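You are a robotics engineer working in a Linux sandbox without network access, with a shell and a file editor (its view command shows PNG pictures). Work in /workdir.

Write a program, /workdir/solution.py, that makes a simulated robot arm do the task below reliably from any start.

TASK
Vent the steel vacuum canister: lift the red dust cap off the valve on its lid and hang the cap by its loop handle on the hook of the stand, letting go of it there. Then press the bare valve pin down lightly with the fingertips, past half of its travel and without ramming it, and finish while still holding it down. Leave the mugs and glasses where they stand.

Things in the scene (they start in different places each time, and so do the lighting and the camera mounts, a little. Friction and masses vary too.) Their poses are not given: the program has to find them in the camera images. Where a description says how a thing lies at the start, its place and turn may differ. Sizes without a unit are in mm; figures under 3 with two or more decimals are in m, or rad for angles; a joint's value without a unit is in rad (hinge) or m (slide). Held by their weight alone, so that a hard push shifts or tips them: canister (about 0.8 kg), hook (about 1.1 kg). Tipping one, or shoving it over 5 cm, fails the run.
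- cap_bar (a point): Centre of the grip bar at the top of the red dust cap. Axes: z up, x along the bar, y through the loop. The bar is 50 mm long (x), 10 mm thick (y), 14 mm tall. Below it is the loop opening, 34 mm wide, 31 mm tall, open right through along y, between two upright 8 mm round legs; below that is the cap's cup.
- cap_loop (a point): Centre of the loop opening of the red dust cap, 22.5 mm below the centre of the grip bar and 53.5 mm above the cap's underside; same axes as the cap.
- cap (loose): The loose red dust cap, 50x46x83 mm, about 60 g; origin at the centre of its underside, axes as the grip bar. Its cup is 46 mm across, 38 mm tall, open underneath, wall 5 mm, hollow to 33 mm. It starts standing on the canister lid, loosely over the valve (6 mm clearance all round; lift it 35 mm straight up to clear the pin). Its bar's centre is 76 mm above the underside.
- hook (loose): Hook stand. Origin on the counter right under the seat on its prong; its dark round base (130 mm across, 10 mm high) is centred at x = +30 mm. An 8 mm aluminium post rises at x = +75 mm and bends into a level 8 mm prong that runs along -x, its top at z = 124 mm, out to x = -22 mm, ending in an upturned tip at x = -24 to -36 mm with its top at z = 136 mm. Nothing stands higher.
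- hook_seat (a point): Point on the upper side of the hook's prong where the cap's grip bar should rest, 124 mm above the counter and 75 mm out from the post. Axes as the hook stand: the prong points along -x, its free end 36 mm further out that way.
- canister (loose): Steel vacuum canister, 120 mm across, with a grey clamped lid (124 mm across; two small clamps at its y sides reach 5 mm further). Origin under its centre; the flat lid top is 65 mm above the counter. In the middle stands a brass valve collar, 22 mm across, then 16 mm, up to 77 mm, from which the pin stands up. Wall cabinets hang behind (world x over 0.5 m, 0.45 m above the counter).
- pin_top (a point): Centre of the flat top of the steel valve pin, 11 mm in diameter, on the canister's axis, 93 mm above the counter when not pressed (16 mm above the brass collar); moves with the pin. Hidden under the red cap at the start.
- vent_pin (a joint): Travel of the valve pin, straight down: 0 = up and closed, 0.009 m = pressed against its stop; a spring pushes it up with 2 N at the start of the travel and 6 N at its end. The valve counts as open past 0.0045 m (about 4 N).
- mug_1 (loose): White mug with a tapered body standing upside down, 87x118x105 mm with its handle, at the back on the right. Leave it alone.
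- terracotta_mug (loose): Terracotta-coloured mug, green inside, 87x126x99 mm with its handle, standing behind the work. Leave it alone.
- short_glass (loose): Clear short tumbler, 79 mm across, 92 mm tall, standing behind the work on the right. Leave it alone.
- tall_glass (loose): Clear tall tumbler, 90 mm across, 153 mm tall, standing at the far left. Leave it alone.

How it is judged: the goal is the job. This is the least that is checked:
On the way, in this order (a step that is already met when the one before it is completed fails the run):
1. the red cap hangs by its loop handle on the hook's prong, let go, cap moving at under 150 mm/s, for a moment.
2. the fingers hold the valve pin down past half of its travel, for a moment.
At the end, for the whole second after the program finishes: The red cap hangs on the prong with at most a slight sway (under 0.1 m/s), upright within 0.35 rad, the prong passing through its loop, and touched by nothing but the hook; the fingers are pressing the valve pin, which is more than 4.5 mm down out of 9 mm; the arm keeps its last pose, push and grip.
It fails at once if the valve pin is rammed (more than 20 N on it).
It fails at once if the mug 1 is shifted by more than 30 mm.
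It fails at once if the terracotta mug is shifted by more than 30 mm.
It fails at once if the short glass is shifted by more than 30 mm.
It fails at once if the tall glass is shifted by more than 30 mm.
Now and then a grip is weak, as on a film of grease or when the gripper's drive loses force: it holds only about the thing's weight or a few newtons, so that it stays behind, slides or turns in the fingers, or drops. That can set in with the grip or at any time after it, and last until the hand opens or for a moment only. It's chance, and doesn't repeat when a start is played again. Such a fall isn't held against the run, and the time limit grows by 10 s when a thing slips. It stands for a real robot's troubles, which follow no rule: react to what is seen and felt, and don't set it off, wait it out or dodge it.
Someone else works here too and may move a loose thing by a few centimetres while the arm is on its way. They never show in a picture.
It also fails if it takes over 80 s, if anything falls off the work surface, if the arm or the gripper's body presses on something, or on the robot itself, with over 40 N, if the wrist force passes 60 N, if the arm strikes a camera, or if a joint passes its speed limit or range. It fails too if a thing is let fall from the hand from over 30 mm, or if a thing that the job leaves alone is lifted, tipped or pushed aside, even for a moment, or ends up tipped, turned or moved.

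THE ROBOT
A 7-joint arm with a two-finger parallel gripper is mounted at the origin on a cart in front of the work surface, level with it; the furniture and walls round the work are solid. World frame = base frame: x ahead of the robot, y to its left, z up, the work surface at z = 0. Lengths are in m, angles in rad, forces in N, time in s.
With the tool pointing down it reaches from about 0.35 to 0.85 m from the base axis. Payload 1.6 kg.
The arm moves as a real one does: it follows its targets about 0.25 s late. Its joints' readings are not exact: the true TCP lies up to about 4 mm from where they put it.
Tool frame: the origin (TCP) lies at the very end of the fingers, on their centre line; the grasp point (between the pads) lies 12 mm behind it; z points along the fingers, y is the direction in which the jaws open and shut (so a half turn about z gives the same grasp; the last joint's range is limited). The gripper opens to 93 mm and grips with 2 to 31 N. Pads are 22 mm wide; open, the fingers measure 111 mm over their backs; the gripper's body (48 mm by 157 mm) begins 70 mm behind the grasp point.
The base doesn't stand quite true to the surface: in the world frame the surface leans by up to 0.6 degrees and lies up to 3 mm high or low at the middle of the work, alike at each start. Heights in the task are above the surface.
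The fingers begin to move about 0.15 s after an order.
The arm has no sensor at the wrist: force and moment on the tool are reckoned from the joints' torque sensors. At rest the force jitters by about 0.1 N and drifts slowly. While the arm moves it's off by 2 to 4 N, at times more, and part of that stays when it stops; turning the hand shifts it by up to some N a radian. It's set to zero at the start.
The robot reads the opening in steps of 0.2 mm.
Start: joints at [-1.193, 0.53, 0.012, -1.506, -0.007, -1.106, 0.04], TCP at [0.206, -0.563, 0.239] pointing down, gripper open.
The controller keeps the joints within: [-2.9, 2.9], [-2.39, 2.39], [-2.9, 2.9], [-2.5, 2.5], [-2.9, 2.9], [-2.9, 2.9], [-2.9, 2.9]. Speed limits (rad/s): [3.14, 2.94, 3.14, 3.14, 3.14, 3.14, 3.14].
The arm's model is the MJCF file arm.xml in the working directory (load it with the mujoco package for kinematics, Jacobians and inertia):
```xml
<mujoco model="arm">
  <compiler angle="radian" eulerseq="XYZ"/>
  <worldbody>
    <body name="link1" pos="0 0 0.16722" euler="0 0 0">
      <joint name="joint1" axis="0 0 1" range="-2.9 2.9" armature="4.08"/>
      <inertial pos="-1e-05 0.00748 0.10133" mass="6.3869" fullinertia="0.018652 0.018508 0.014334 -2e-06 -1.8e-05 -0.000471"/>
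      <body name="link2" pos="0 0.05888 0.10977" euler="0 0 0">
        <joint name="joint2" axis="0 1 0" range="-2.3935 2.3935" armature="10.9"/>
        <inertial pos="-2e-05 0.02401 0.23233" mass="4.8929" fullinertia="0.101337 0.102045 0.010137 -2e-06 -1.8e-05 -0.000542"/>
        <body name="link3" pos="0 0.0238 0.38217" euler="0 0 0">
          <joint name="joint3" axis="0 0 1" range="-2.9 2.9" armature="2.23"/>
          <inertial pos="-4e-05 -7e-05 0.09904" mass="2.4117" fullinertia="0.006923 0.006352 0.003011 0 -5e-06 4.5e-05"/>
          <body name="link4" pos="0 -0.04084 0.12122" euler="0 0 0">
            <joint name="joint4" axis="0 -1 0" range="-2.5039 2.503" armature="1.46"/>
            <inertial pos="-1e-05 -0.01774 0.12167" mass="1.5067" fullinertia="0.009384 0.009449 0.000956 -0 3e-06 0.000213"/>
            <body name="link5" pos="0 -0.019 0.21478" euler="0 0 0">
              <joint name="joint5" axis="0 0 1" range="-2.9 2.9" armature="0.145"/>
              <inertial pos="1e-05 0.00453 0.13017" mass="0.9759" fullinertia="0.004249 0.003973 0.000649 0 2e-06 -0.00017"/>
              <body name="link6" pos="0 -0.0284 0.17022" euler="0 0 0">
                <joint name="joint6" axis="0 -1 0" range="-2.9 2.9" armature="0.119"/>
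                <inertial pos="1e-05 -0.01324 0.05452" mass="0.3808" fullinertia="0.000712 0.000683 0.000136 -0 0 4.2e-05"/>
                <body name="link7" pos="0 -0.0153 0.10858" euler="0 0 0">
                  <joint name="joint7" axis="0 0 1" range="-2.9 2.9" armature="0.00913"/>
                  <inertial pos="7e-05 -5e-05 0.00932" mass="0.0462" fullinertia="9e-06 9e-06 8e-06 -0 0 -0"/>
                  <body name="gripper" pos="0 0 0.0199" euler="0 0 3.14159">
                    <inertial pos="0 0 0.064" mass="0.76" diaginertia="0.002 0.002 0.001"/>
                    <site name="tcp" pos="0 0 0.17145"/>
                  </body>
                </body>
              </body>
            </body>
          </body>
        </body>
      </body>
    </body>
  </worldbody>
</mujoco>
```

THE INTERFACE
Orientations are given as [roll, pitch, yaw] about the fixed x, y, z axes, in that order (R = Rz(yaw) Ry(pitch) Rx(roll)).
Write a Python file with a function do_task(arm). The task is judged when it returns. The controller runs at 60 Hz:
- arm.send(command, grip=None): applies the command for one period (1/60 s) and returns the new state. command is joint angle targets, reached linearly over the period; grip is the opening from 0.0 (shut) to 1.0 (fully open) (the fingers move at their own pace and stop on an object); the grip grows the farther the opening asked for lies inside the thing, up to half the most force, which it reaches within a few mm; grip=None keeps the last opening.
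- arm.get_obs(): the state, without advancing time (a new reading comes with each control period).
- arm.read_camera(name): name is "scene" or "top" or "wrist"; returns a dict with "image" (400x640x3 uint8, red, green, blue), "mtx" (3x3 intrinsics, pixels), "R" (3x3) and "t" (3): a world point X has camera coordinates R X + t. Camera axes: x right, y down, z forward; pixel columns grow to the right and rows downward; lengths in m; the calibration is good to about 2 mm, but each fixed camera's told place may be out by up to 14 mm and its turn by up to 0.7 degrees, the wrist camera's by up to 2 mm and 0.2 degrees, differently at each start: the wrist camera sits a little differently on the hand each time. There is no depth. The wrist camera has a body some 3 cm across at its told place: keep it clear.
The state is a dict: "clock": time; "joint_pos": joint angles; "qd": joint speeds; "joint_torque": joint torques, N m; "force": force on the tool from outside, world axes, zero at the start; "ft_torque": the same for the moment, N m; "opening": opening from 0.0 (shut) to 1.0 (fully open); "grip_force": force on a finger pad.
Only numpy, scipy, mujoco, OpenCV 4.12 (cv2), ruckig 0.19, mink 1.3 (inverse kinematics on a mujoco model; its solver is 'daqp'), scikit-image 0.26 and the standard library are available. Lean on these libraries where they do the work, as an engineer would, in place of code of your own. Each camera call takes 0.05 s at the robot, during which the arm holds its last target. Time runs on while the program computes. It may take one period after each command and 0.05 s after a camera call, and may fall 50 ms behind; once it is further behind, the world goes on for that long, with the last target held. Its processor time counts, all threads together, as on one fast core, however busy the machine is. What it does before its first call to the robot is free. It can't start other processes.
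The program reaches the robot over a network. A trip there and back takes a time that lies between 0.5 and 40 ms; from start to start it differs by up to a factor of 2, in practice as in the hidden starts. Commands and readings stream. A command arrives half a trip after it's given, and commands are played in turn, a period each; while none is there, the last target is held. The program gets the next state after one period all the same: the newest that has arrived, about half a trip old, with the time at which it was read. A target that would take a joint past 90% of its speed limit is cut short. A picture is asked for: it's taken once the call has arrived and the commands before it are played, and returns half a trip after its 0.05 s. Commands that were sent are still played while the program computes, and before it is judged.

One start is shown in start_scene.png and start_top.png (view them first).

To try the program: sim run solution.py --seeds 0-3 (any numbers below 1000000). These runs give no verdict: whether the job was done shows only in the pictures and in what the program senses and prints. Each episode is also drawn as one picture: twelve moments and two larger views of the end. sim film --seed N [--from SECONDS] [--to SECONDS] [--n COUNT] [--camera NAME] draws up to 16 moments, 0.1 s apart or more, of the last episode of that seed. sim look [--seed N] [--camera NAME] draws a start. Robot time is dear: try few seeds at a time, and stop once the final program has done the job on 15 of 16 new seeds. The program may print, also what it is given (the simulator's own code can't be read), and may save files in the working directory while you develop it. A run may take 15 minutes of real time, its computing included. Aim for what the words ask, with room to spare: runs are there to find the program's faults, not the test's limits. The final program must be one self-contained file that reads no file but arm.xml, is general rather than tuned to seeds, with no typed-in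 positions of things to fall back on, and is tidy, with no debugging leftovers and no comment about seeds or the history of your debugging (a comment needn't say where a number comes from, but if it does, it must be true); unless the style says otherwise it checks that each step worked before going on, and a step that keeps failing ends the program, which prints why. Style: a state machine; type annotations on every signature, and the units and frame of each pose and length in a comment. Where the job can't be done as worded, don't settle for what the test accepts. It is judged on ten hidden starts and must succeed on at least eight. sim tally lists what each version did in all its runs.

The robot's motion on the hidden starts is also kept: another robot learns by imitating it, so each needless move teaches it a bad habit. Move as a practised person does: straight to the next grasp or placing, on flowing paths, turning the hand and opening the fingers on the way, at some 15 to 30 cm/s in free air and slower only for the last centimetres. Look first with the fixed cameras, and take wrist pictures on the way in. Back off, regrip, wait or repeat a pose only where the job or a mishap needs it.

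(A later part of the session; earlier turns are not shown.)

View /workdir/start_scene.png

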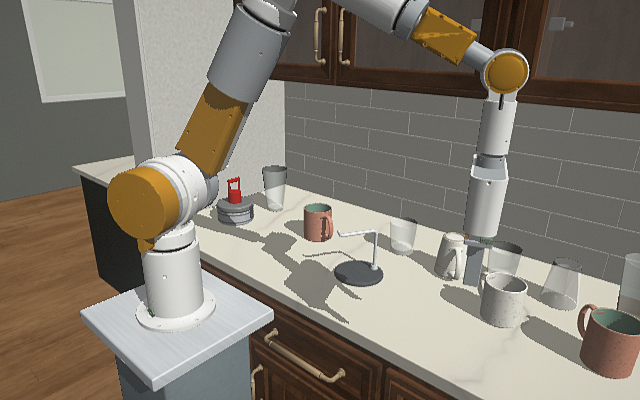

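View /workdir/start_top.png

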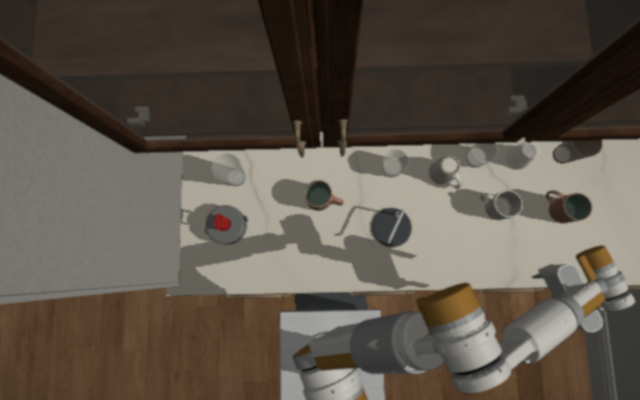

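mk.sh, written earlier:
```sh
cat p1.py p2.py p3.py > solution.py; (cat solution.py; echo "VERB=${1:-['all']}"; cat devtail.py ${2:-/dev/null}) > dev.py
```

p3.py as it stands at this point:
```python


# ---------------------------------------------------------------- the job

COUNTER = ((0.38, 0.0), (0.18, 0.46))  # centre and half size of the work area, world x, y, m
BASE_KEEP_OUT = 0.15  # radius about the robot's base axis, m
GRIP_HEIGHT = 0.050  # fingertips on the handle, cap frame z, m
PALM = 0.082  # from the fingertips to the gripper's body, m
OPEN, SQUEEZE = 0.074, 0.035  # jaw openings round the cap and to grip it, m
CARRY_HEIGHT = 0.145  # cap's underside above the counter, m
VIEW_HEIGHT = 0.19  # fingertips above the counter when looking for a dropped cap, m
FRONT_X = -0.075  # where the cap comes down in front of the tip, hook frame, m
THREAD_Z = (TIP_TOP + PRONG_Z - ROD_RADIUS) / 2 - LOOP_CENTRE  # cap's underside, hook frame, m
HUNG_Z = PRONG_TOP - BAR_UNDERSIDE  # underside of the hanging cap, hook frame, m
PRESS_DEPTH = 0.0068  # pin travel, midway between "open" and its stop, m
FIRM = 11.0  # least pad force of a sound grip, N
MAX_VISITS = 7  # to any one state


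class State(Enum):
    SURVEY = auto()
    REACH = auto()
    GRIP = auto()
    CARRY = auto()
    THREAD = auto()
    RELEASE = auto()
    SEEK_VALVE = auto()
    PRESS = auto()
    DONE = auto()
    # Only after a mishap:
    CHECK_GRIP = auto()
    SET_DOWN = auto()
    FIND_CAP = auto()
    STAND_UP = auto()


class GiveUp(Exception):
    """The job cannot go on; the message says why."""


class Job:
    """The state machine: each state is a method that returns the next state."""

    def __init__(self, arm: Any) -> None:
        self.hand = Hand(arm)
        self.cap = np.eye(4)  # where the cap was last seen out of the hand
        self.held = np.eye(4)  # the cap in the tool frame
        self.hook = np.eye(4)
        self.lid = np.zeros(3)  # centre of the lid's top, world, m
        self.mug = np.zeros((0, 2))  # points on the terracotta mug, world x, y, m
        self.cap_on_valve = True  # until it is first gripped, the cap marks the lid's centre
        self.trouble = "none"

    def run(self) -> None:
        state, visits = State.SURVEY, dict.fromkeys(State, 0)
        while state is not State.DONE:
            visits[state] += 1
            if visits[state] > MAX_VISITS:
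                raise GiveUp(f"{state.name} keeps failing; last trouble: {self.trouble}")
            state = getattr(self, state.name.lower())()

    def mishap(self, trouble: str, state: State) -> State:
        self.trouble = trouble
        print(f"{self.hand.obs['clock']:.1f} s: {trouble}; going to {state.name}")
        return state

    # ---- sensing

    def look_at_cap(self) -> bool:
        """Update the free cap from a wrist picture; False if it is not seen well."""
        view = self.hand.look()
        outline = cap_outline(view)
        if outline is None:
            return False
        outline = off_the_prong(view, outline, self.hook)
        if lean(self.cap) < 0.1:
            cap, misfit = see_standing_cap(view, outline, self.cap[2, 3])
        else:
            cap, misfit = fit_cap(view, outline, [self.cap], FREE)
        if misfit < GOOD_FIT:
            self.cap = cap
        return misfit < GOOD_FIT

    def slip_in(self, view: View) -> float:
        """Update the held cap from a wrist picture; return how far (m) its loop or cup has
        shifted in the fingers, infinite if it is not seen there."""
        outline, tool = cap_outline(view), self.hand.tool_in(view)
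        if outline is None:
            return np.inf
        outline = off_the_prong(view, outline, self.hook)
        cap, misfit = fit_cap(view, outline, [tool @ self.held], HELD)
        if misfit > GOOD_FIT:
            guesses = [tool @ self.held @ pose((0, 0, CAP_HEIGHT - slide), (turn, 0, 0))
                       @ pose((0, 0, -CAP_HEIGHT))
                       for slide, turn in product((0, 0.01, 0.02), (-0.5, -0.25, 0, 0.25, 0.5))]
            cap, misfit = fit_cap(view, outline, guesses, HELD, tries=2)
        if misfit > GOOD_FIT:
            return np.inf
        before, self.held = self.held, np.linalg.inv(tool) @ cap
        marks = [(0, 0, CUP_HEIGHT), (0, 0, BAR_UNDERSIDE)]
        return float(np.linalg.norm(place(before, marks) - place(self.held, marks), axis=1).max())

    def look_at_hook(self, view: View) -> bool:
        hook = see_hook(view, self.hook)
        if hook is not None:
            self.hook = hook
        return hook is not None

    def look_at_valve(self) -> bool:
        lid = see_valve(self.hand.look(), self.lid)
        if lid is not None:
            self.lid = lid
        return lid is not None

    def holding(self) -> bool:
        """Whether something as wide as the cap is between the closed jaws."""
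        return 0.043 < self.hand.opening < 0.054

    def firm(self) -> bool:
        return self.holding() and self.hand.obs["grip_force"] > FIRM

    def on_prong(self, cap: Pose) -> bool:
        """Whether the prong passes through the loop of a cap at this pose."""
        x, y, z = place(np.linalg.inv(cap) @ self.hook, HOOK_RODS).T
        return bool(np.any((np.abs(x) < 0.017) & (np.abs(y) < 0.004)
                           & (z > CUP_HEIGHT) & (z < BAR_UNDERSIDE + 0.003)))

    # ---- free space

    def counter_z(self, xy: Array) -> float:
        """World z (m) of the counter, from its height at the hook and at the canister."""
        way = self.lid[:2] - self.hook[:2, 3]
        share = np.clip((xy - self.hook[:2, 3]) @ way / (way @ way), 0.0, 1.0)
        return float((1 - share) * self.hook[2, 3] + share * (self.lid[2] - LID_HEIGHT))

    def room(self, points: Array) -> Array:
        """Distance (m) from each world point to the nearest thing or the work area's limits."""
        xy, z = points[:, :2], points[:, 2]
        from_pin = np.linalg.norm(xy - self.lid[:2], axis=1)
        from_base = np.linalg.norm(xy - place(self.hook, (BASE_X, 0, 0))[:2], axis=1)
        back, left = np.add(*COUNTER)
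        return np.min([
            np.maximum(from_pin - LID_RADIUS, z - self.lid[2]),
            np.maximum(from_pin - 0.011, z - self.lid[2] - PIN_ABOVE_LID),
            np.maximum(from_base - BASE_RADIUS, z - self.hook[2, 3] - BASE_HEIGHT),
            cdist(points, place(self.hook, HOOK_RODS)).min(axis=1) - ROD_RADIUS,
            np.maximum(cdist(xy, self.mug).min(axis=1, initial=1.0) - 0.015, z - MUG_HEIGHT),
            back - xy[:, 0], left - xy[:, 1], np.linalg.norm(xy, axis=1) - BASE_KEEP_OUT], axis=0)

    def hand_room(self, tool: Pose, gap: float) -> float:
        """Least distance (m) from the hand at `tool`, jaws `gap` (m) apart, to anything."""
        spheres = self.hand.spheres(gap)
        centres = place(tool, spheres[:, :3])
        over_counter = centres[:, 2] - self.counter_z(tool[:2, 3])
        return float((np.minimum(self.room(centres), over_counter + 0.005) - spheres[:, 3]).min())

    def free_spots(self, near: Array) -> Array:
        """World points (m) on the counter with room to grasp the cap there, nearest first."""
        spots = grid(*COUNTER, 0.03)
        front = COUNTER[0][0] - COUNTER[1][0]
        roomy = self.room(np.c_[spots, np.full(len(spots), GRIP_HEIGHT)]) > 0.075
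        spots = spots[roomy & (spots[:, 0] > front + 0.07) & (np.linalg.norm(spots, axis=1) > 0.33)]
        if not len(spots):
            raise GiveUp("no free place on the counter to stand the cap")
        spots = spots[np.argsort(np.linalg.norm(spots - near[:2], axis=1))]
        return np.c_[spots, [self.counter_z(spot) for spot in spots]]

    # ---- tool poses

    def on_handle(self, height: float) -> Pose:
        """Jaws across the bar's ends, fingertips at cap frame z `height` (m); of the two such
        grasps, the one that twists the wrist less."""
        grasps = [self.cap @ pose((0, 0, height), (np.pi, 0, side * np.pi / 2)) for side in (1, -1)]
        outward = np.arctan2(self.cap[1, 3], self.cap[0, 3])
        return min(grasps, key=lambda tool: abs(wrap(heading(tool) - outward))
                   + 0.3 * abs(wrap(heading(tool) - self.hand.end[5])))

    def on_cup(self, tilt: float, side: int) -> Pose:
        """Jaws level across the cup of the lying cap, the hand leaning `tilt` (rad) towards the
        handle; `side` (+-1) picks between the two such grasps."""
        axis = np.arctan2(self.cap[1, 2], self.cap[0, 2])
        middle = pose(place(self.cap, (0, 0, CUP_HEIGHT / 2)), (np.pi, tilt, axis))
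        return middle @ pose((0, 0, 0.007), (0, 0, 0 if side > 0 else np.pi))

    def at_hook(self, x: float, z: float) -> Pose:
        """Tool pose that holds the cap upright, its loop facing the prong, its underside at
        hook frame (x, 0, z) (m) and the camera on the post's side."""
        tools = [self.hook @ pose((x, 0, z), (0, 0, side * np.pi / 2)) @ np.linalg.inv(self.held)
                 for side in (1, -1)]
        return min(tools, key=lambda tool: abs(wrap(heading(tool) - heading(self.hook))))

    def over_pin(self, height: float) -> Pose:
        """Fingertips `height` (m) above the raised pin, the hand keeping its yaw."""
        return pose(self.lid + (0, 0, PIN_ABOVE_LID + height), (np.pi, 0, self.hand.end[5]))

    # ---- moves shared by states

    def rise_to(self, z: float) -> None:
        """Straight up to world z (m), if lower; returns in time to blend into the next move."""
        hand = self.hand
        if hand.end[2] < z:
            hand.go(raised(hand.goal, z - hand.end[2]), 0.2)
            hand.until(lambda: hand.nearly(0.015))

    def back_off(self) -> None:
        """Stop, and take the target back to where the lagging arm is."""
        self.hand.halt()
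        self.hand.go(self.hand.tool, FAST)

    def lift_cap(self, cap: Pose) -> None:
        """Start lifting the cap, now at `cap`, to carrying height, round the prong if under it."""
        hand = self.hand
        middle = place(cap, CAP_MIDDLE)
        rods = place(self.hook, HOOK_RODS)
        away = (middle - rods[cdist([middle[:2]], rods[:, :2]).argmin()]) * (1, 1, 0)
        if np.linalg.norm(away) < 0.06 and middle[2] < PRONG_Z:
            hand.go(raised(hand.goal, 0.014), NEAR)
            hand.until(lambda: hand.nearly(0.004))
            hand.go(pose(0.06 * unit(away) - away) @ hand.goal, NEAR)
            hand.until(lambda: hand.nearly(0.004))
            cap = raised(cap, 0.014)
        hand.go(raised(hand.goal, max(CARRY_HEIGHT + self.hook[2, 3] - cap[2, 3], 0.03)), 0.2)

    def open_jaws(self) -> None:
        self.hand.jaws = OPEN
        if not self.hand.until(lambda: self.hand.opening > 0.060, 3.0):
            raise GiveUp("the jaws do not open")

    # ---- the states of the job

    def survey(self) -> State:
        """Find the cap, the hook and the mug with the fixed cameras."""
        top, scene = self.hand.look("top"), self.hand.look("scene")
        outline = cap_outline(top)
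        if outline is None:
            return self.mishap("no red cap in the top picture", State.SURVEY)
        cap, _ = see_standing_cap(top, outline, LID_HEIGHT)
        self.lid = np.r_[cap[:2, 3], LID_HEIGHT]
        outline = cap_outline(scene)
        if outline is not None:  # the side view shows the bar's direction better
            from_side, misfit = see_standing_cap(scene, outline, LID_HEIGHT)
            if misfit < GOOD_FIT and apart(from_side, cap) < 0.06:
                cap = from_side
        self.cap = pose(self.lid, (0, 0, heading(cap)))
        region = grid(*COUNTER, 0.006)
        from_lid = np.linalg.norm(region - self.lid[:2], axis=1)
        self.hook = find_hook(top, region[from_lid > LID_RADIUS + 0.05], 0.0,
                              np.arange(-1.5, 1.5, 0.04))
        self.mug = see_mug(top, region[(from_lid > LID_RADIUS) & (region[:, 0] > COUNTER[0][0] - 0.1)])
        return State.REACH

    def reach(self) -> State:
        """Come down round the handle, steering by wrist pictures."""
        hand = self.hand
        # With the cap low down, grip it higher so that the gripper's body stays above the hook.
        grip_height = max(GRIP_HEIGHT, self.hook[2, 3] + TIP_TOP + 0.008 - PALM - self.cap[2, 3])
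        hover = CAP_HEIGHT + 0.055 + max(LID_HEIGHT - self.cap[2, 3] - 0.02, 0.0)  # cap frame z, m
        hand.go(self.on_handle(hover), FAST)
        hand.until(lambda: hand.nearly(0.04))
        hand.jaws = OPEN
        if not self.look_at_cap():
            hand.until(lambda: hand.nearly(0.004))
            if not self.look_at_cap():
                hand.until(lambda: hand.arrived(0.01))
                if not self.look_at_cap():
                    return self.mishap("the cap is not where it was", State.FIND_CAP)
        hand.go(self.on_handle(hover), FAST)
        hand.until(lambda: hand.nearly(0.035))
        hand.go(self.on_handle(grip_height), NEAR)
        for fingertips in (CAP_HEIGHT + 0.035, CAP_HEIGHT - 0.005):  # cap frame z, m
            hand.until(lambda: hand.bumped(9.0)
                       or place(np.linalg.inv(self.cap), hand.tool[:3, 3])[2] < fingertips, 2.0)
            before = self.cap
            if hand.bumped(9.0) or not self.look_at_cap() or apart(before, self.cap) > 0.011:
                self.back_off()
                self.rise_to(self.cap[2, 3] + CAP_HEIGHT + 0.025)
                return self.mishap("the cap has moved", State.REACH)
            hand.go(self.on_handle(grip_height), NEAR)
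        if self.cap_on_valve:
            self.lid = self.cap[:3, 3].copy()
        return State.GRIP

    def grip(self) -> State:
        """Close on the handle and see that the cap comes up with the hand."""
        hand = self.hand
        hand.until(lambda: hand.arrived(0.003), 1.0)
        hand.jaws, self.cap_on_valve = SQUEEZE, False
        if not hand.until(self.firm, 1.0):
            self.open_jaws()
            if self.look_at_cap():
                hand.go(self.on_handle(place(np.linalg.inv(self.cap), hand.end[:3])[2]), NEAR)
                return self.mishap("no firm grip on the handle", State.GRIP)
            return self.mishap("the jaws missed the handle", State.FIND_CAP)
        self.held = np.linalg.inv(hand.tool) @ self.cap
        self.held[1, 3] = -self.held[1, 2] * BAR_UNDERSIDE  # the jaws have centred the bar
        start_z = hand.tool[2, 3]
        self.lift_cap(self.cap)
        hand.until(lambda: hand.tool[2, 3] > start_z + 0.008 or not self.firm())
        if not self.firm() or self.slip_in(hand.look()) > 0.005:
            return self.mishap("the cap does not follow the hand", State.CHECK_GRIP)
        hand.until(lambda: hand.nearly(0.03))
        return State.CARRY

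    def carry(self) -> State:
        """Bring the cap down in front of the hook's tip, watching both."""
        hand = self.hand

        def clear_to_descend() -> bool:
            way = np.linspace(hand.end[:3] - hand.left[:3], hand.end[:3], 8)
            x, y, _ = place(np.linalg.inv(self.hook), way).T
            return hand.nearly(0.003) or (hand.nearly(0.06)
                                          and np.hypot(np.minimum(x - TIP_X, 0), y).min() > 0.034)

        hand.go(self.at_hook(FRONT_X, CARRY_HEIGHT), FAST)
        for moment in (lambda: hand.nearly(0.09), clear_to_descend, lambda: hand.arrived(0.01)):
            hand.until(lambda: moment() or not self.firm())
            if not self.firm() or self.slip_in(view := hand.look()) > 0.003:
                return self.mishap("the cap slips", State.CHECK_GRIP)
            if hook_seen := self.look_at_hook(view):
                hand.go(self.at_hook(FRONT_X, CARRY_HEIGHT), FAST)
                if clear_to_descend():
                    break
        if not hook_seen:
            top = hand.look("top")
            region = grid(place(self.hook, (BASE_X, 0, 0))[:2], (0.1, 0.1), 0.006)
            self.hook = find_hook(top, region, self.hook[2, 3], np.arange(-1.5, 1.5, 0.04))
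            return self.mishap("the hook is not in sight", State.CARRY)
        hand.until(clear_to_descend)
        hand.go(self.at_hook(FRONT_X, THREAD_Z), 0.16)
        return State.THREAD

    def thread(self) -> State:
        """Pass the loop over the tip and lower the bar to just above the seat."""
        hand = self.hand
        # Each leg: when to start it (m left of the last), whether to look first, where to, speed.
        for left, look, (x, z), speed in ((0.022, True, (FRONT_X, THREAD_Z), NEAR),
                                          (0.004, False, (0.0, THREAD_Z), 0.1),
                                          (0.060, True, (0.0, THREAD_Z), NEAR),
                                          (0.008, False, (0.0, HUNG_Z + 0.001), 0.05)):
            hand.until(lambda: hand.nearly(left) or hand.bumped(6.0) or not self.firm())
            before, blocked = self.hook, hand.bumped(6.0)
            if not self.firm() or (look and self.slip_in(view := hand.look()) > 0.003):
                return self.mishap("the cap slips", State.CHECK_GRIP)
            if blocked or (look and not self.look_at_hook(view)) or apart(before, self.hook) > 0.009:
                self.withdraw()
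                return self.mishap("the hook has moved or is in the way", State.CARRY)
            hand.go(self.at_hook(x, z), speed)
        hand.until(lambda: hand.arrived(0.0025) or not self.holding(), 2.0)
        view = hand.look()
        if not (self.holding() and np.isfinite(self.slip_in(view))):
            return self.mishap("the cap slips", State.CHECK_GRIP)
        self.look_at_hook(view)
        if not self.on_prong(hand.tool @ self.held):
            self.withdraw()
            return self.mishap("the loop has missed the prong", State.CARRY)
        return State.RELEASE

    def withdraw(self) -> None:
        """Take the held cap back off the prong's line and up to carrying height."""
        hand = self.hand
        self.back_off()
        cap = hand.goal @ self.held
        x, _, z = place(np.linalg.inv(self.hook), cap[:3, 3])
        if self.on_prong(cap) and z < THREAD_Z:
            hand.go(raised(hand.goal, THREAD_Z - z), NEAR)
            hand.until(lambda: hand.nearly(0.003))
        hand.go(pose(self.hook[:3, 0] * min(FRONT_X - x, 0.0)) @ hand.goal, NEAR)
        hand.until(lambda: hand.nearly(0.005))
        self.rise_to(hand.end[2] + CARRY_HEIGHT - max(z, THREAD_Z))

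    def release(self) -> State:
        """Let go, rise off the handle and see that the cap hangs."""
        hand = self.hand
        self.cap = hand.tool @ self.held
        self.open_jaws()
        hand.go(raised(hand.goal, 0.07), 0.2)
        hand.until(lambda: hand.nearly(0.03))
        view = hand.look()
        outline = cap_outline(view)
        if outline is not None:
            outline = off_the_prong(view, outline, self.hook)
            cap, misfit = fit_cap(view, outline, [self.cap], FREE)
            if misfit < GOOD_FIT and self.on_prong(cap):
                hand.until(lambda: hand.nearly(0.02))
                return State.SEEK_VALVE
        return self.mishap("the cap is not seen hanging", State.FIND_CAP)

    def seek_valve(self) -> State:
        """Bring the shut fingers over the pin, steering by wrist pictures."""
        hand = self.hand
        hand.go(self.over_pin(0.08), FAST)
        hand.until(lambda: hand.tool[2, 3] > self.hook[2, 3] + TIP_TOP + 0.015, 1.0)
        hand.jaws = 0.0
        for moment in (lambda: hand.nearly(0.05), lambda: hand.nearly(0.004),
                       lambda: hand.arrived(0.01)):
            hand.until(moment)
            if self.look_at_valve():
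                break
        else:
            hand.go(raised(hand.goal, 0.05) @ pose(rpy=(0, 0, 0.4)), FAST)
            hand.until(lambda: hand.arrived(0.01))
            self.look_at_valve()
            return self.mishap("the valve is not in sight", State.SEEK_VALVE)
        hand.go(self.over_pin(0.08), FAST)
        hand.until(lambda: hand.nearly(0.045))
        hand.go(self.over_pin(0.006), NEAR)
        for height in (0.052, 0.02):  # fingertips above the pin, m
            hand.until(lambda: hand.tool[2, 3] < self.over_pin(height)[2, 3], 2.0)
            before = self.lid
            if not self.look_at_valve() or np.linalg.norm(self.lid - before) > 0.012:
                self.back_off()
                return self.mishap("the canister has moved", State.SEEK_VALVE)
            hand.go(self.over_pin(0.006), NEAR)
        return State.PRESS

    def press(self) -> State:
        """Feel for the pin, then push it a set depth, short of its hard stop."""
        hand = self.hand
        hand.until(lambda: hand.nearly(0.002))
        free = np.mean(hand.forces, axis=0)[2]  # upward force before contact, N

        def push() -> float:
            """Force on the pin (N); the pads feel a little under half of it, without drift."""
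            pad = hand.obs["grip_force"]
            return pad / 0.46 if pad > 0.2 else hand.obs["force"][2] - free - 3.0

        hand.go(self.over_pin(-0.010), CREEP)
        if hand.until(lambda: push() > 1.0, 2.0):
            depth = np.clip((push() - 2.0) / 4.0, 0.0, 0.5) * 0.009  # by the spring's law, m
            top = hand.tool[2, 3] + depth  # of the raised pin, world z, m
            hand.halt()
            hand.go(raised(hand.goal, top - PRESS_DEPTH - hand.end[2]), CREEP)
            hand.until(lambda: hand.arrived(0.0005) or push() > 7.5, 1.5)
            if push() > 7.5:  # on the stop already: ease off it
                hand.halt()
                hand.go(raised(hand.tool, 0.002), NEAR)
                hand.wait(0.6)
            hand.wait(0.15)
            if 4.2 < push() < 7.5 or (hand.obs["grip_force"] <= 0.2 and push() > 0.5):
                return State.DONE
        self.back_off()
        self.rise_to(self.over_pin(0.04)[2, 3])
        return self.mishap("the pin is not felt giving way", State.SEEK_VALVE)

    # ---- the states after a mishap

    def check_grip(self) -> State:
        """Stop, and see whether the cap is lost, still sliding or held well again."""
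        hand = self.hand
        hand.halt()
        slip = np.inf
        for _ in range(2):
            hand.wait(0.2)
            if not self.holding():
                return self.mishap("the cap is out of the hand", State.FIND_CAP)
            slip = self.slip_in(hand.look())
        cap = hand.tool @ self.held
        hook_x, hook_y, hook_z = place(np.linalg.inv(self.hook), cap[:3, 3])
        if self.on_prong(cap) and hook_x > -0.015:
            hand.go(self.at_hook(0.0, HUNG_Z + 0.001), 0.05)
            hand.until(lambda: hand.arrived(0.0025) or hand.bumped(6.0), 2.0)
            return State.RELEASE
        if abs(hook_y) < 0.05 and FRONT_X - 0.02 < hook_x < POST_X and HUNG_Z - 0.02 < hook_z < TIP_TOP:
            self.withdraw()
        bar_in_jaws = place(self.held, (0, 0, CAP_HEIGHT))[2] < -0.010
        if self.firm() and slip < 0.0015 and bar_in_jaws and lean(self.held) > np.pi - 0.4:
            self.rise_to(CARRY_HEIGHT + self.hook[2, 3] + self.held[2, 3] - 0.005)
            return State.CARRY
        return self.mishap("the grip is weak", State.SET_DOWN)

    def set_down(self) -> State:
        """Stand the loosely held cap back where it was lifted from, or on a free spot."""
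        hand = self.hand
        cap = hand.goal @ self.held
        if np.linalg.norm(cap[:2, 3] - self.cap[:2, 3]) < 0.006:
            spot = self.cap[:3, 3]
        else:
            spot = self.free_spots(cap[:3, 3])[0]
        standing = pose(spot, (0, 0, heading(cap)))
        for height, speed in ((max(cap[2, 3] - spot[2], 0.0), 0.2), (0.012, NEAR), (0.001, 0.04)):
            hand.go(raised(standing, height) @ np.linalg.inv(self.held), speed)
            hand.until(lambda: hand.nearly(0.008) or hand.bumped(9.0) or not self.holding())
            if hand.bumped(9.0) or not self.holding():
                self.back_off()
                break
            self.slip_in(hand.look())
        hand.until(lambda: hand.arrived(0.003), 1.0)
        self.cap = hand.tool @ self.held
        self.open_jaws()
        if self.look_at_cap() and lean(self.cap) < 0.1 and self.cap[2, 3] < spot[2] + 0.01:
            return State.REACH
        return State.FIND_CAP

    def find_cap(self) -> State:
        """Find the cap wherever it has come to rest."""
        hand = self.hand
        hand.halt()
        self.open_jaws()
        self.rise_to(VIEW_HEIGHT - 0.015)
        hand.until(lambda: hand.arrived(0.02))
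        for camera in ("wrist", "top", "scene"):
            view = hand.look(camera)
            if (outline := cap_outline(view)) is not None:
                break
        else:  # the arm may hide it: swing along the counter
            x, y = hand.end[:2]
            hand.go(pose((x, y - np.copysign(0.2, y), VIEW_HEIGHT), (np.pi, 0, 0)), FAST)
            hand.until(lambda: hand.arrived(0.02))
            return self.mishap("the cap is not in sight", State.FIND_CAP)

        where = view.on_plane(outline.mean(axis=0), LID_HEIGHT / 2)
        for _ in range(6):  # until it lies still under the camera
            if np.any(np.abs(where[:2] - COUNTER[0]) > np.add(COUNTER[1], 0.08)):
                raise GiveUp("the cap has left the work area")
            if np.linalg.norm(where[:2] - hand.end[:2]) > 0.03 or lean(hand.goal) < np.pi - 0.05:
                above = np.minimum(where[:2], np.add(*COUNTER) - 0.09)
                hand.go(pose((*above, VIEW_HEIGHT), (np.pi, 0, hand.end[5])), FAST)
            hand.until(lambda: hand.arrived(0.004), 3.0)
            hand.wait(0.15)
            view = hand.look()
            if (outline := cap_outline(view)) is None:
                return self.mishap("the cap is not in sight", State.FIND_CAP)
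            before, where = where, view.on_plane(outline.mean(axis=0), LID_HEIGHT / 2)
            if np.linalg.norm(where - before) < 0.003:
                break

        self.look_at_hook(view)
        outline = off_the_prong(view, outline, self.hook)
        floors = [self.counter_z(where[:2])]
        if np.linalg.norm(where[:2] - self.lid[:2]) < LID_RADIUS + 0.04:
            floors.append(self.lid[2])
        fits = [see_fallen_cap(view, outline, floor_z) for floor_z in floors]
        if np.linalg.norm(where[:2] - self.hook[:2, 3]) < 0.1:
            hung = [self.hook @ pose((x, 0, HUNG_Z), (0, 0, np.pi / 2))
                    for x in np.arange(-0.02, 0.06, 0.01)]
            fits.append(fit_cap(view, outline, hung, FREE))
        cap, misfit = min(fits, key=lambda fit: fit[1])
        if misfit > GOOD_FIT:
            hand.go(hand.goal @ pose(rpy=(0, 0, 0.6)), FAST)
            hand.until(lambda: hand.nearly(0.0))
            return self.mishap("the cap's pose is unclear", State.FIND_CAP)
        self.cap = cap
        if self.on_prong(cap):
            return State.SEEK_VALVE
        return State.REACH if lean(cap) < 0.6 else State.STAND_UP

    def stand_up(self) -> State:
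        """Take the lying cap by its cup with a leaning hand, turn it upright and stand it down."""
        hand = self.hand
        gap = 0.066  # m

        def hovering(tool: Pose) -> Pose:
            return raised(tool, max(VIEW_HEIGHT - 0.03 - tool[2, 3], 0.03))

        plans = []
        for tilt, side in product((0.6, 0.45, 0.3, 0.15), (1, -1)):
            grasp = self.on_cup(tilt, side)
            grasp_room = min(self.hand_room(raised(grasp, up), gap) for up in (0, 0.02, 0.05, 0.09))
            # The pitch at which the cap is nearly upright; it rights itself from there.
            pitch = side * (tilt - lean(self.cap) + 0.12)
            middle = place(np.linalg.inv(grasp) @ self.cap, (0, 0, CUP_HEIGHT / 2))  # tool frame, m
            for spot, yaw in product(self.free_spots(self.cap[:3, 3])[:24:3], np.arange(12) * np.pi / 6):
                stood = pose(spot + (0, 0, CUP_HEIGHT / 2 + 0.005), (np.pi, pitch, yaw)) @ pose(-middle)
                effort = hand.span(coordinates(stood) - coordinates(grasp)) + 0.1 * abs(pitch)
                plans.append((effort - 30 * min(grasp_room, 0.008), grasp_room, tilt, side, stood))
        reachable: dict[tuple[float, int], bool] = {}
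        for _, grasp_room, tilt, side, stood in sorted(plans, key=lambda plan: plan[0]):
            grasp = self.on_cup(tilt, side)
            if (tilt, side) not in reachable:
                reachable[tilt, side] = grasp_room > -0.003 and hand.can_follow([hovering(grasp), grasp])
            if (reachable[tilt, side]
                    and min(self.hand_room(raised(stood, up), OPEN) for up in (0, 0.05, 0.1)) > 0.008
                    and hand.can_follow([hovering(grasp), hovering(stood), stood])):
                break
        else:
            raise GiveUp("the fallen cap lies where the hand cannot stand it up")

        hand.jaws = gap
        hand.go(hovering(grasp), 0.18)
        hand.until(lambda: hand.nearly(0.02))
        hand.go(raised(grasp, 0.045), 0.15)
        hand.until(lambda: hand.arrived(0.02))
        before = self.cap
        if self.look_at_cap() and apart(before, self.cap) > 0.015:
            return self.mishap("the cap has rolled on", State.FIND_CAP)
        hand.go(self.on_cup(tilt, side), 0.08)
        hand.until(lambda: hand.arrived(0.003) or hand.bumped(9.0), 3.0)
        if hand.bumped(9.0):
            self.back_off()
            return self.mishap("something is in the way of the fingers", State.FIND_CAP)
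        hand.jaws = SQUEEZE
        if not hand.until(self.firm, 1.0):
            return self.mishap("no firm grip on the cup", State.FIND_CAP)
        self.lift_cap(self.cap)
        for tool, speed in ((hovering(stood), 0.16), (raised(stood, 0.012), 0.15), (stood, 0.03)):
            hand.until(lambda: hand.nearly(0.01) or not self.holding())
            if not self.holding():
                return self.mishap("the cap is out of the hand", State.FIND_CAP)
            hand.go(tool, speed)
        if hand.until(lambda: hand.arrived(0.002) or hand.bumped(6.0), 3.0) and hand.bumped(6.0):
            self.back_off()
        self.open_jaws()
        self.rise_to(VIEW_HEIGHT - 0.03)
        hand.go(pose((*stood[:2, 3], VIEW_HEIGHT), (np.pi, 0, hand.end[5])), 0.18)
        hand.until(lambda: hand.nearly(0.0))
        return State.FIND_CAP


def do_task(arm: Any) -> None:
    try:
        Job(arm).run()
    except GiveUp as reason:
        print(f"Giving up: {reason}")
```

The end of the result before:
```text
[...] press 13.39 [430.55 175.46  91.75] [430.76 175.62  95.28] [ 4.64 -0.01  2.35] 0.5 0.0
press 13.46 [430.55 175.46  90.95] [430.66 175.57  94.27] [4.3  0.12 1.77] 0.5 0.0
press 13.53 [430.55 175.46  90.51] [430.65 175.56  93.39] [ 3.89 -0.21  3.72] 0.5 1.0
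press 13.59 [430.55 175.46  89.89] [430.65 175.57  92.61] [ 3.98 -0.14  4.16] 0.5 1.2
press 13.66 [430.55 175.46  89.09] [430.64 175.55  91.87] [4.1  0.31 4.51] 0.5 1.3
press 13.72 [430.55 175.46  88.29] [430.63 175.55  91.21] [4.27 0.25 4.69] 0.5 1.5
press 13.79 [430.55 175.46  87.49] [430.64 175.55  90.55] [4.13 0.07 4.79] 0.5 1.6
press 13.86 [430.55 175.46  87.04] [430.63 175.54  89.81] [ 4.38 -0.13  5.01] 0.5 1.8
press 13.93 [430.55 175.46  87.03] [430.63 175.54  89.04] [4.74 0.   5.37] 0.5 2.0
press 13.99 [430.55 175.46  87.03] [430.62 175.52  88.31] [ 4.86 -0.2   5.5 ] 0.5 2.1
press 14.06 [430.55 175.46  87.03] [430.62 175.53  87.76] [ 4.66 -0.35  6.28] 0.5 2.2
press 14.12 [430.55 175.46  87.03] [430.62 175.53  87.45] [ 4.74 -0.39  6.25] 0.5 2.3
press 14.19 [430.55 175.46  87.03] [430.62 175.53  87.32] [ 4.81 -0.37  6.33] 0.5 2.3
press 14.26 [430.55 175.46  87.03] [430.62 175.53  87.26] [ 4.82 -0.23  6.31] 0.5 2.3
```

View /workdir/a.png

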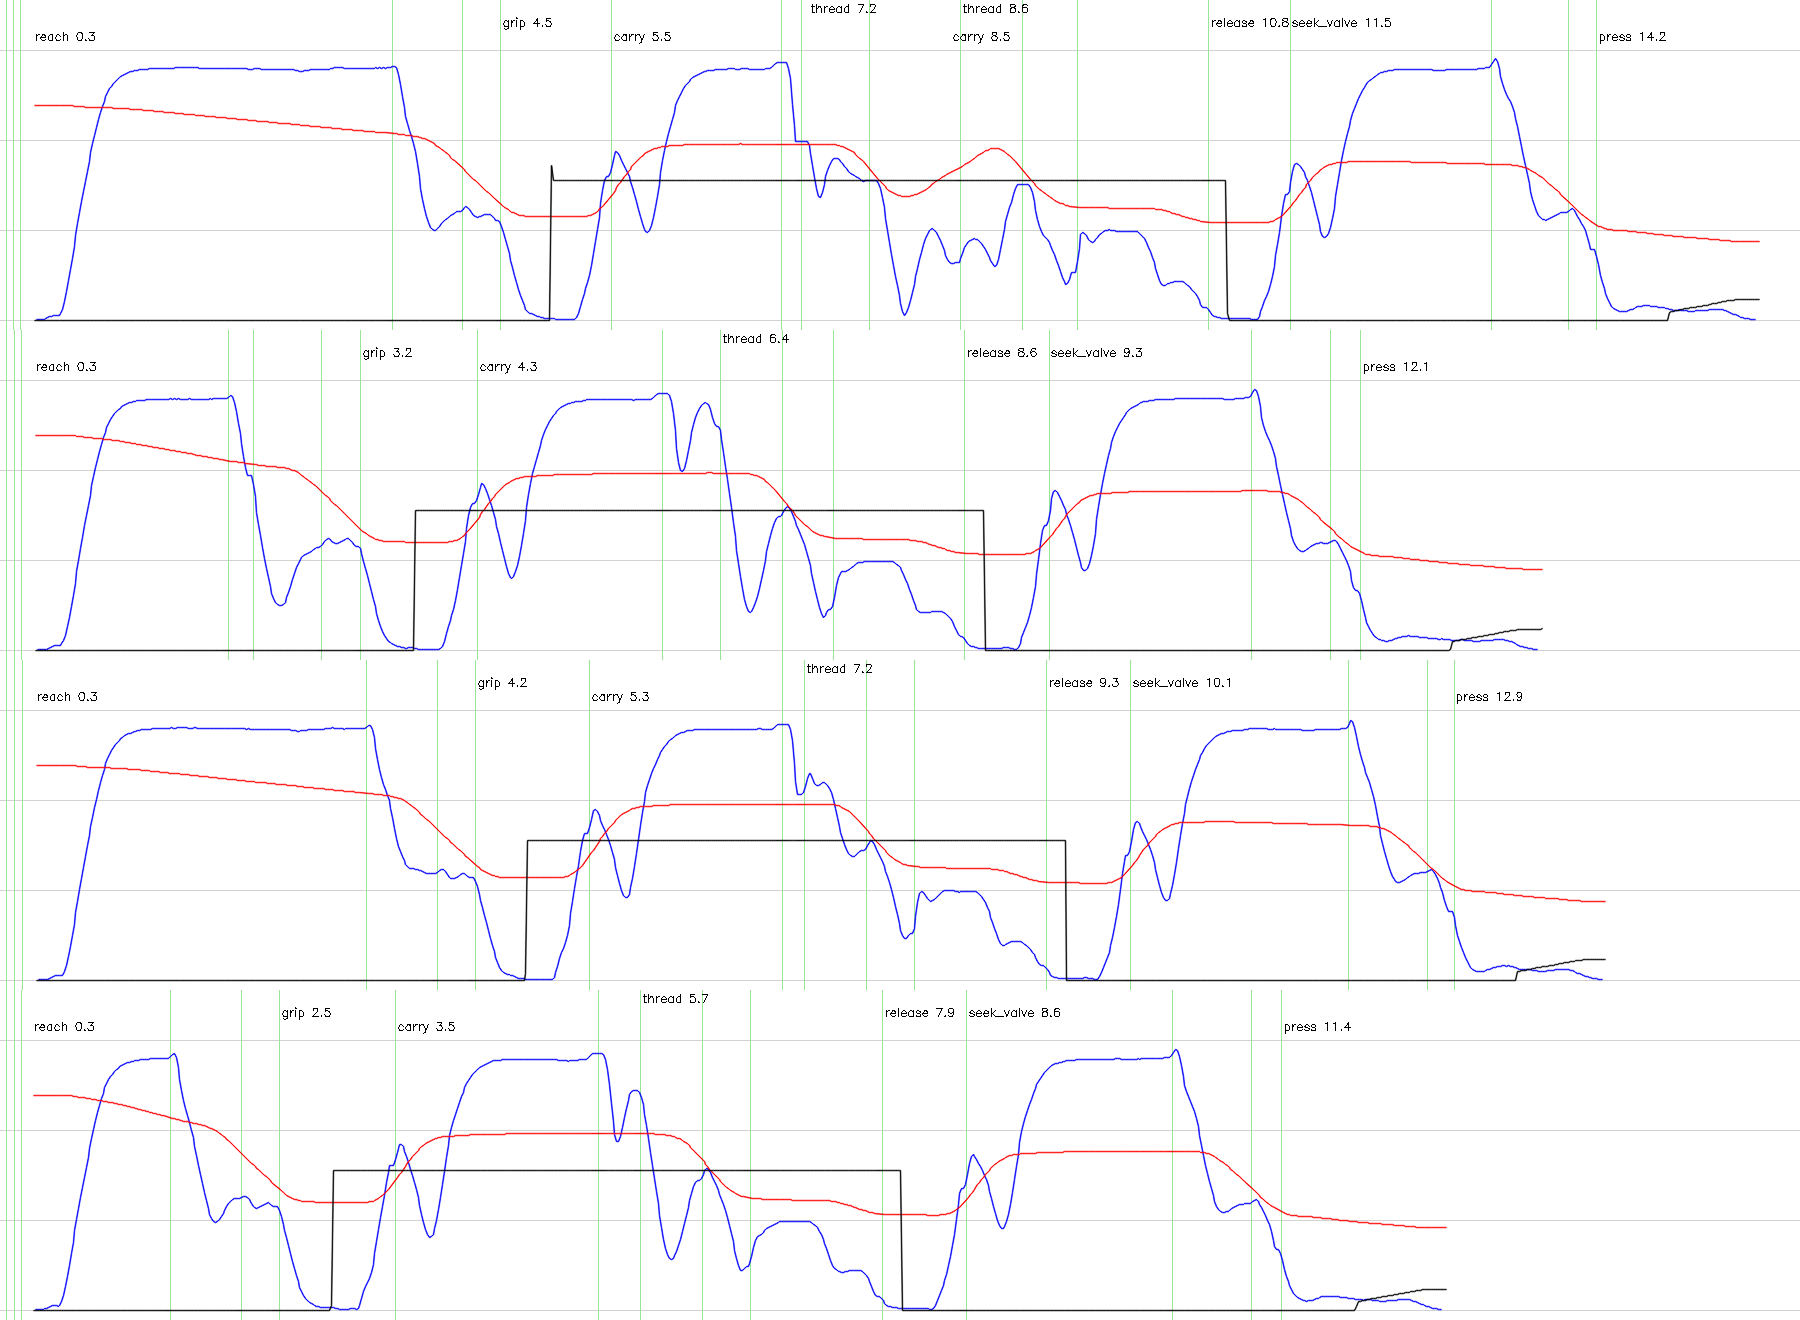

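```bash
cd /workdir; python - <<'E'
s=open('/workdir/p3.py').read()
a=s.index("    def thread(self)");b=s.index("    def release(self)")
s=s[:a]+'''    def thread(self) -> State:
        """Come down in front of the tip, pass the loop over it and lower the bar to the seat."""
        hand = self.hand
        hand.go(self.at_hook(FRONT_X, THREAD_Z), 0.16)
        # Each leg: when it starts (m left of the one before), whether to look first,
        # where it ends (hook frame x, z; m) and its speed (m/s).
        for left, look, (x, z), speed in ((0.022, True, (FRONT_X, THREAD_Z), NEAR),
                                          (0.005, False, (0.0, THREAD_Z), 0.1),
                                          (0.058, True, (0.0, THREAD_Z), NEAR),
                                          (0.008, False, (0.0, HUNG_Z + 0.001), 0.05)):
            hand.until(lambda: hand.nearly(left) or hand.bumped(6.0) or not self.firm())
            before, blocked = self.hook, hand.bumped(6.0)
            if not self.firm() or (look and self.slip_in(view := hand.look()) > 0.003):
                return self.mishap("the cap slips", State.CHECK_GRIP)
            if blocked or (look and not self.look_at_hook(view)):
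                self.withdraw()
                self.rise_to(self.at_hook(FRONT_X, CARRY_HEIGHT)[2, 3])
                return self.mishap("the hook is in the way or out of sight", State.CARRY)
            if apart(before, self.hook) > 0.009:
                if place(np.linalg.inv(self.hook), hand.end[:3])[0] > TIP_X - CUP_RADIUS - 0.004:
                    self.withdraw()
                return self.mishap("the hook has moved", State.THREAD)
            hand.go(self.at_hook(x, z), speed)
        hand.until(lambda: hand.arrived(0.005) or not self.holding(), 2.0)
        view = hand.look()
        if not self.holding() or self.slip_in(view) > 0.003:
            return self.mishap("the cap slips", State.CHECK_GRIP)
        self.look_at_hook(view)
        if not self.on_prong(hand.tool @ self.held):
            self.withdraw()
            return self.mishap("the loop has missed the prong", State.THREAD)
        return State.RELEASE

'''+s[b:]
s=s.replace('''        hand.go(self.at_hook(FRONT_X, THREAD_Z), 0.16)
        return State.THREAD
''','''        return State.THREAD
''')
s=s.replace('''    def open_jaws(self)''','''    def withdraw(self) -> None:
        """Take the held cap back along the prong until it is clear of the tip."""
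        hand = self.hand
        self.back_off()
        cap = hand.goal @ self.held
        x, _, z = place(np.linalg.inv(self.hook), cap[:3, 3])
        if self.on_prong(cap) and z < THREAD_Z:
            hand.go(raised(hand.goal, THREAD_Z - z), NEAR)
            hand.until(lambda: hand.nearly(0.003))
        hand.go(pose(self.hook[:3, 0] * min(FRONT_X - x, 0.0)) @ hand.goal, NEAR)
        hand.until(lambda: hand.nearly(0.005))

    def open_jaws(self)''')
s=s.replace("over_pin(0.006)","over_pin(0.007)")
open('/workdir/p3.py','w').write(s)
E
cat > inj.py <<'E'
# fault injection: id -> (state tag, delay s, duration s, forced opening m)
exec(open('/workdir/plan.py').read())
_send=Rec.send
def send(s,q,grip=None):
    if not hasattr(s,'t0'): s.t0=None;s.ids=None
    if s.ids is None: s.ids=PLAN.get(s.name,())
    if s.ids:
        tag,d,dur,op=s.ids;now=s.get_obs()['clock']
        if s.t0 is None and s.tag==tag: s.t0=now
        if s.t0 is not None and d<now-s.t0<d+dur and grip<.5: grip=op/.093
    return _send(s,q,grip)
Rec.send=send
E
cat > plan.py <<'E'
PLAN={'398153':('carry',0.9,.25,.056),'f51398':('carry',0.05,.25,.056),'63af45':('thread',.4,.25,.056),'94dac3':('carry',1.0,.25,.056)}
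E
sh mk.sh "['find_cap','stand_up','set_down','check_grip','press']" inj.py; sim run dev.py --seeds 2-5 --film
```

```text
seed 2: ran (36.71 s, 0.72 s of it while the program computed)
  peaks (forces smoothed over 0.04 s; joint_speed as a share of its limit): {'wrist_N': 30.39, 'joint_speed': 0.74}; upsets: ['hook was moved 19 mm at 16.2 s']
  printed:
    id 94dac3
    6.6 s: the cap slips; going to CHECK_GRIP
    6.8 s: the cap is out of the hand; going to FIND_CAP
    6.81 check_grip end tool [350.7 -10.  195.6] cap [393.1 247.2  63.8] -0.078/0.000 held [-0.4  0.7 50.1] 1.572/3.138 hook [ 385.5 -214.2    0. ] -0.540/0.000 lid [393.1 247.2  63.8] pad 0.0
    8.52 find_cap end tool [326.5  43.3 190. ] cap [338.6   1.7  21.7] -2.948/1.483 held [-0.4  0.7 50.1] 1.572/3.138 hook [ 385.5 -214.2    0. ] -0.540/0.000 lid [393.1 247.2  63.8] pad 0.0
    18.91 stand_up end tool [348.7  -4.7 185.6] cap [338.6   1.7  21.7] -2.948/1.483 held [-0.4  0.7 50.1] 1.572/3.138 hook [ 385.5 -214.2    0. ] -0.540/0.000 lid [393.1 247.2  63.8] pad 0.0
    19.34 find_cap end tool [352.   -6.3 190.2] cap [345.5  -7.9   0.8] 1.120/0.000 held [-0.4  0.7 50.1] 1.572/3.138 hook [ 385.5 -214.2    0. ] -0.540/0.000 lid [393.1 247.2  63.8] pad 0.0
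    22.6 s: the cap does not follow the hand; going to CHECK_GRIP
    23.1 s: the grip is weak; going to SET_DOWN
    23.12 check_grip end tool [343.4 -10.7  71. ] cap [343.5 -10.7   0.1] 1.128/0.000 held [-0.6  1.3 69.9] -1.561/3.138 hook [ 385.5 -214.2    0. ] -0.540/0.000 lid [393.1 247.2  63.8] pad 1.0
    24.27 set_down end tool [344.3 -10.   71.1] cap [344.3 -10.8   0.4] 1.120/0.000 held [-0.3  1.3 71. ] -1.562/3.138 hook [ 385.5 -214.2    0. ] -0.540/0.000 lid [393.1 247.2  63.8] pad 0.0
    35.33 press end tool [390.2 249.2  87. ] cap [ 390.1 -223.2   59.7] 1.029/0.002 held [-0.2  1.1 61.2] -1.570/3.138 hook [ 390.9 -222.7    1.9] -0.544/0.000 lid [390.2 249.3  63.8] pad 2.3
seed 3: ran (18.47 s, 1.02 s of it while the program computed)
  peaks (forces smoothed over 0.04 s; joint_speed as a share of its limit): {'wrist_N': 6.5, 'joint_speed': 0.52}; upsets: ['hook was moved 25 mm at 5.5 s']
  printed:
    id 398153
    5.3 s: the cap slips; going to CHECK_GRIP
    5.5 s: the cap is out of the hand; going to FIND_CAP
    5.53 check_grip end tool [413.3  42.  195.9] cap [ 436.6 -188.7   68.9] 3.058/0.000 held [-0.1  0.9 51.7] 1.574/3.137 hook [455.8 245.8   0. ] -0.420/0.000 lid [ 436.6 -188.7   68.9] pad 0.0
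    7.11 find_cap end tool [445.1  44.1 190.2] cap [455.1  14.4  -0.4] 1.445/0.000 held [-0.1  0.9 51.7] 1.574/3.137 hook [455.8 245.8   0. ] -0.420/0.000 lid [ 436.6 -188.7   68.9] pad 0.0
    8.4 s: the cap is not where it was; going to FIND_CAP
    9.7 s: the cap's pose is unclear; going to FIND_CAP
    9.74 find_cap end tool [455.1  13.6 183. ] cap [455.1  14.4  -0.4] 1.445/0.000 held [-0.1  0.9 51.7] 1.574/3.137 hook [445.3 282.7   1.2] -0.418/0.000 lid [ 436.6 -188.7   68.9] pad 0.0
    10.18 find_cap end tool [455.5  14.3 182.9] cap [454.4  14.7  -3.1] 1.435/0.000 held [-0.1  0.9 51.7] 1.574/3.137 hook [445.3 282.7   1.2] -0.418/0.000 lid [ 436.6 -188.7   68.9] pad 0.0
    11.3 s: the cap is not where it was; going to FIND_CAP
    12.6 s: the cap's pose is unclear; going to FIND_CAP
    12.62 find_cap end tool [454.4  14.7 183. ] cap [454.4  14.7  -3.1] 1.435/0.000 held [-0.1  0.9 51.7] 1.574/3.137 hook [445.1 282.7   1.4] -0.418/0.000 lid [ 436.6 -188.7   68.9] pad 0.0
    13.07 find_cap end tool [454.8  14.9 182.9] cap [454.9  14.5  -1.8] 1.439/0.000 held [-0.1  0.9 51.7] 1.574/3.137 hook [445.1 282.7   1.4] -0.418/0.000 lid [ 436.6 -188.7   68.9] pad 0.0
    14.2 s: the cap is not where it was; going to FIND_CAP
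    15.5 s: the cap's pose is unclear; going to FIND_CAP
    15.53 find_cap end tool [454.9  14.5 183. ] cap [454.9  14.5  -1.8] 1.439/0.000 held [-0.1  0.9 51.7] 1.574/3.137 hook [445.  282.5   1.4] -0.415/0.000 lid [ 436.6 -188.7   68.9] pad 0.0
    15.97 find_cap end tool [455.2  14.7 182.9] cap [454.9  14.6  -1.9] 1.439/0.000 held [-0.1  0.9 51.7] 1.574/3.137 hook [445.  282.5   1.4] -0.415/0.000 lid [ 436.6 -188.7   68.9] pad 0.0
    17.1 s: the cap is not where it was; going to FIND_CAP
    Giving up: FIND_CAP keeps failing; last trouble: the cap is not where it was
seed 4: ran (32.67 s, 0.42 s of it while the program computed)
  peaks (forces smoothed over 0.04 s; joint_speed as a share of its limit): {'wrist_N': 6.92, 'joint_speed': 0.76}
  printed:
    id f51398
    5.5 s: the cap slips; going to CHECK_GRIP
    5.7 s: the cap is out of the hand; going to FIND_CAP
    5.68 check_grip end tool [427.9 162.8 193. ] cap [431.2 175.6  62.8] 2.760/0.000 held [-0.4  0.6 50.6] -1.568/3.136 hook [ 364.6 -320.3    0. ] -0.420/0.000 lid [431.2 175.6  62.8] pad 0.0
    7.84 find_cap end tool [311.7 302.9 190. ] cap [267.6 342.3  22.3] 0.556/1.541 held [-0.4  0.6 50.6] -1.568/3.136 hook [ 364.6 -320.3    0. ] -0.420/0.000 lid [431.2 175.6  62.8] pad 0.0
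    17.99 stand_up end tool [299.8 343.3 186.6] cap [268.4 343.9  23.1] 0.564/1.543 held [-0.4  0.6 50.6] -1.568/3.136 hook [ 364.6 -320.3    0. ] -0.420/0.000 lid [431.2 175.6  62.8] pad 0.0
    18.46 find_cap end tool [294.7 349.9 190.5] cap [285.  350.4  -1.4] 0.671/0.000 held [-0.4  0.6 50.6] -1.568/3.136 hook [ 364.6 -320.3    0. ] -0.420/0.000 lid [431.2 175.6  62.8] pad 0.0
    31.36 press end tool [430.6 175.4  87.2] cap [ 381.5 -328.    59.5] -1.957/0.003 held [-0.2  0.  64. ] 1.570/3.140 hook [ 382.1 -327.2    1.6] -0.396/0.000 lid [430.5 175.3  62.8] pad 2.3
seed 5: ran (32.92 s, 0.48 s of it while the program computed)
  peaks (forces smoothed over 0.04 s; joint_speed as a share of its limit): {'wrist_N': 7.7, 'joint_speed': 0.76}
  printed:
    id 63af45
    6.3 s: the cap slips; going to CHECK_GRIP
    6.5 s: the cap is out of the hand; going to FIND_CAP
    6.47 check_grip end tool [319.8 220.1 134.5] cap [ 304.3 -290.    68.8] -0.188/0.000 held [ 0.1  1.4 51.6] -1.574/3.134 hook [381.7 181.8  -2.1] -0.552/0.000 lid [ 304.3 -290.    68.8] pad 0.0
    8.94 find_cap end tool [337.9 319.9 190.1] cap [303.5 294.8  19.7] 2.377/1.554 held [ 0.1  1.4 51.6] -1.574/3.134 hook [379.2 182.    0.1] -0.567/0.000 lid [ 304.3 -290.    68.8] pad 0.0
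    19.73 stand_up end tool [410.1 355.9 172.6] cap [304.5 295.1  19.6] 2.367/1.550 held [ 0.1  1.4 51.6] -1.574/3.134 hook [379.2 182.    0.1] -0.567/0.000 lid [ 304.3 -290.    68.8] pad 0.0
    20.37 find_cap end tool [385.2 382.8 190.3] cap [378.9 381.2  -3.4] 1.165/0.000 held [ 0.1  1.4 51.6] -1.574/3.134 hook [384.1 184.8  -1.5] -0.555/0.000 lid [ 304.3 -290.    68.8] pad 0.0
    31.60 press end tool [ 308.5 -293.3   91.6] cap [384.3 182.9  56.8] 1.017/0.001 held [ 0.3  1.1 63.7] -1.570/3.140 hook [386.  183.   -1.3] -0.556/0.000 lid [ 308.4 -293.2   68.8] pad 2.3
seed 2 drawn, picture: /workdir/pics/film_27_2.png
seed 3 drawn, picture: /workdir/pics/film_27_3.png
seed 4 drawn, picture: /workdir/pics/film_27_4.png
seed 5 drawn, picture: /workdir/pics/film_27_5.png
4 run
```

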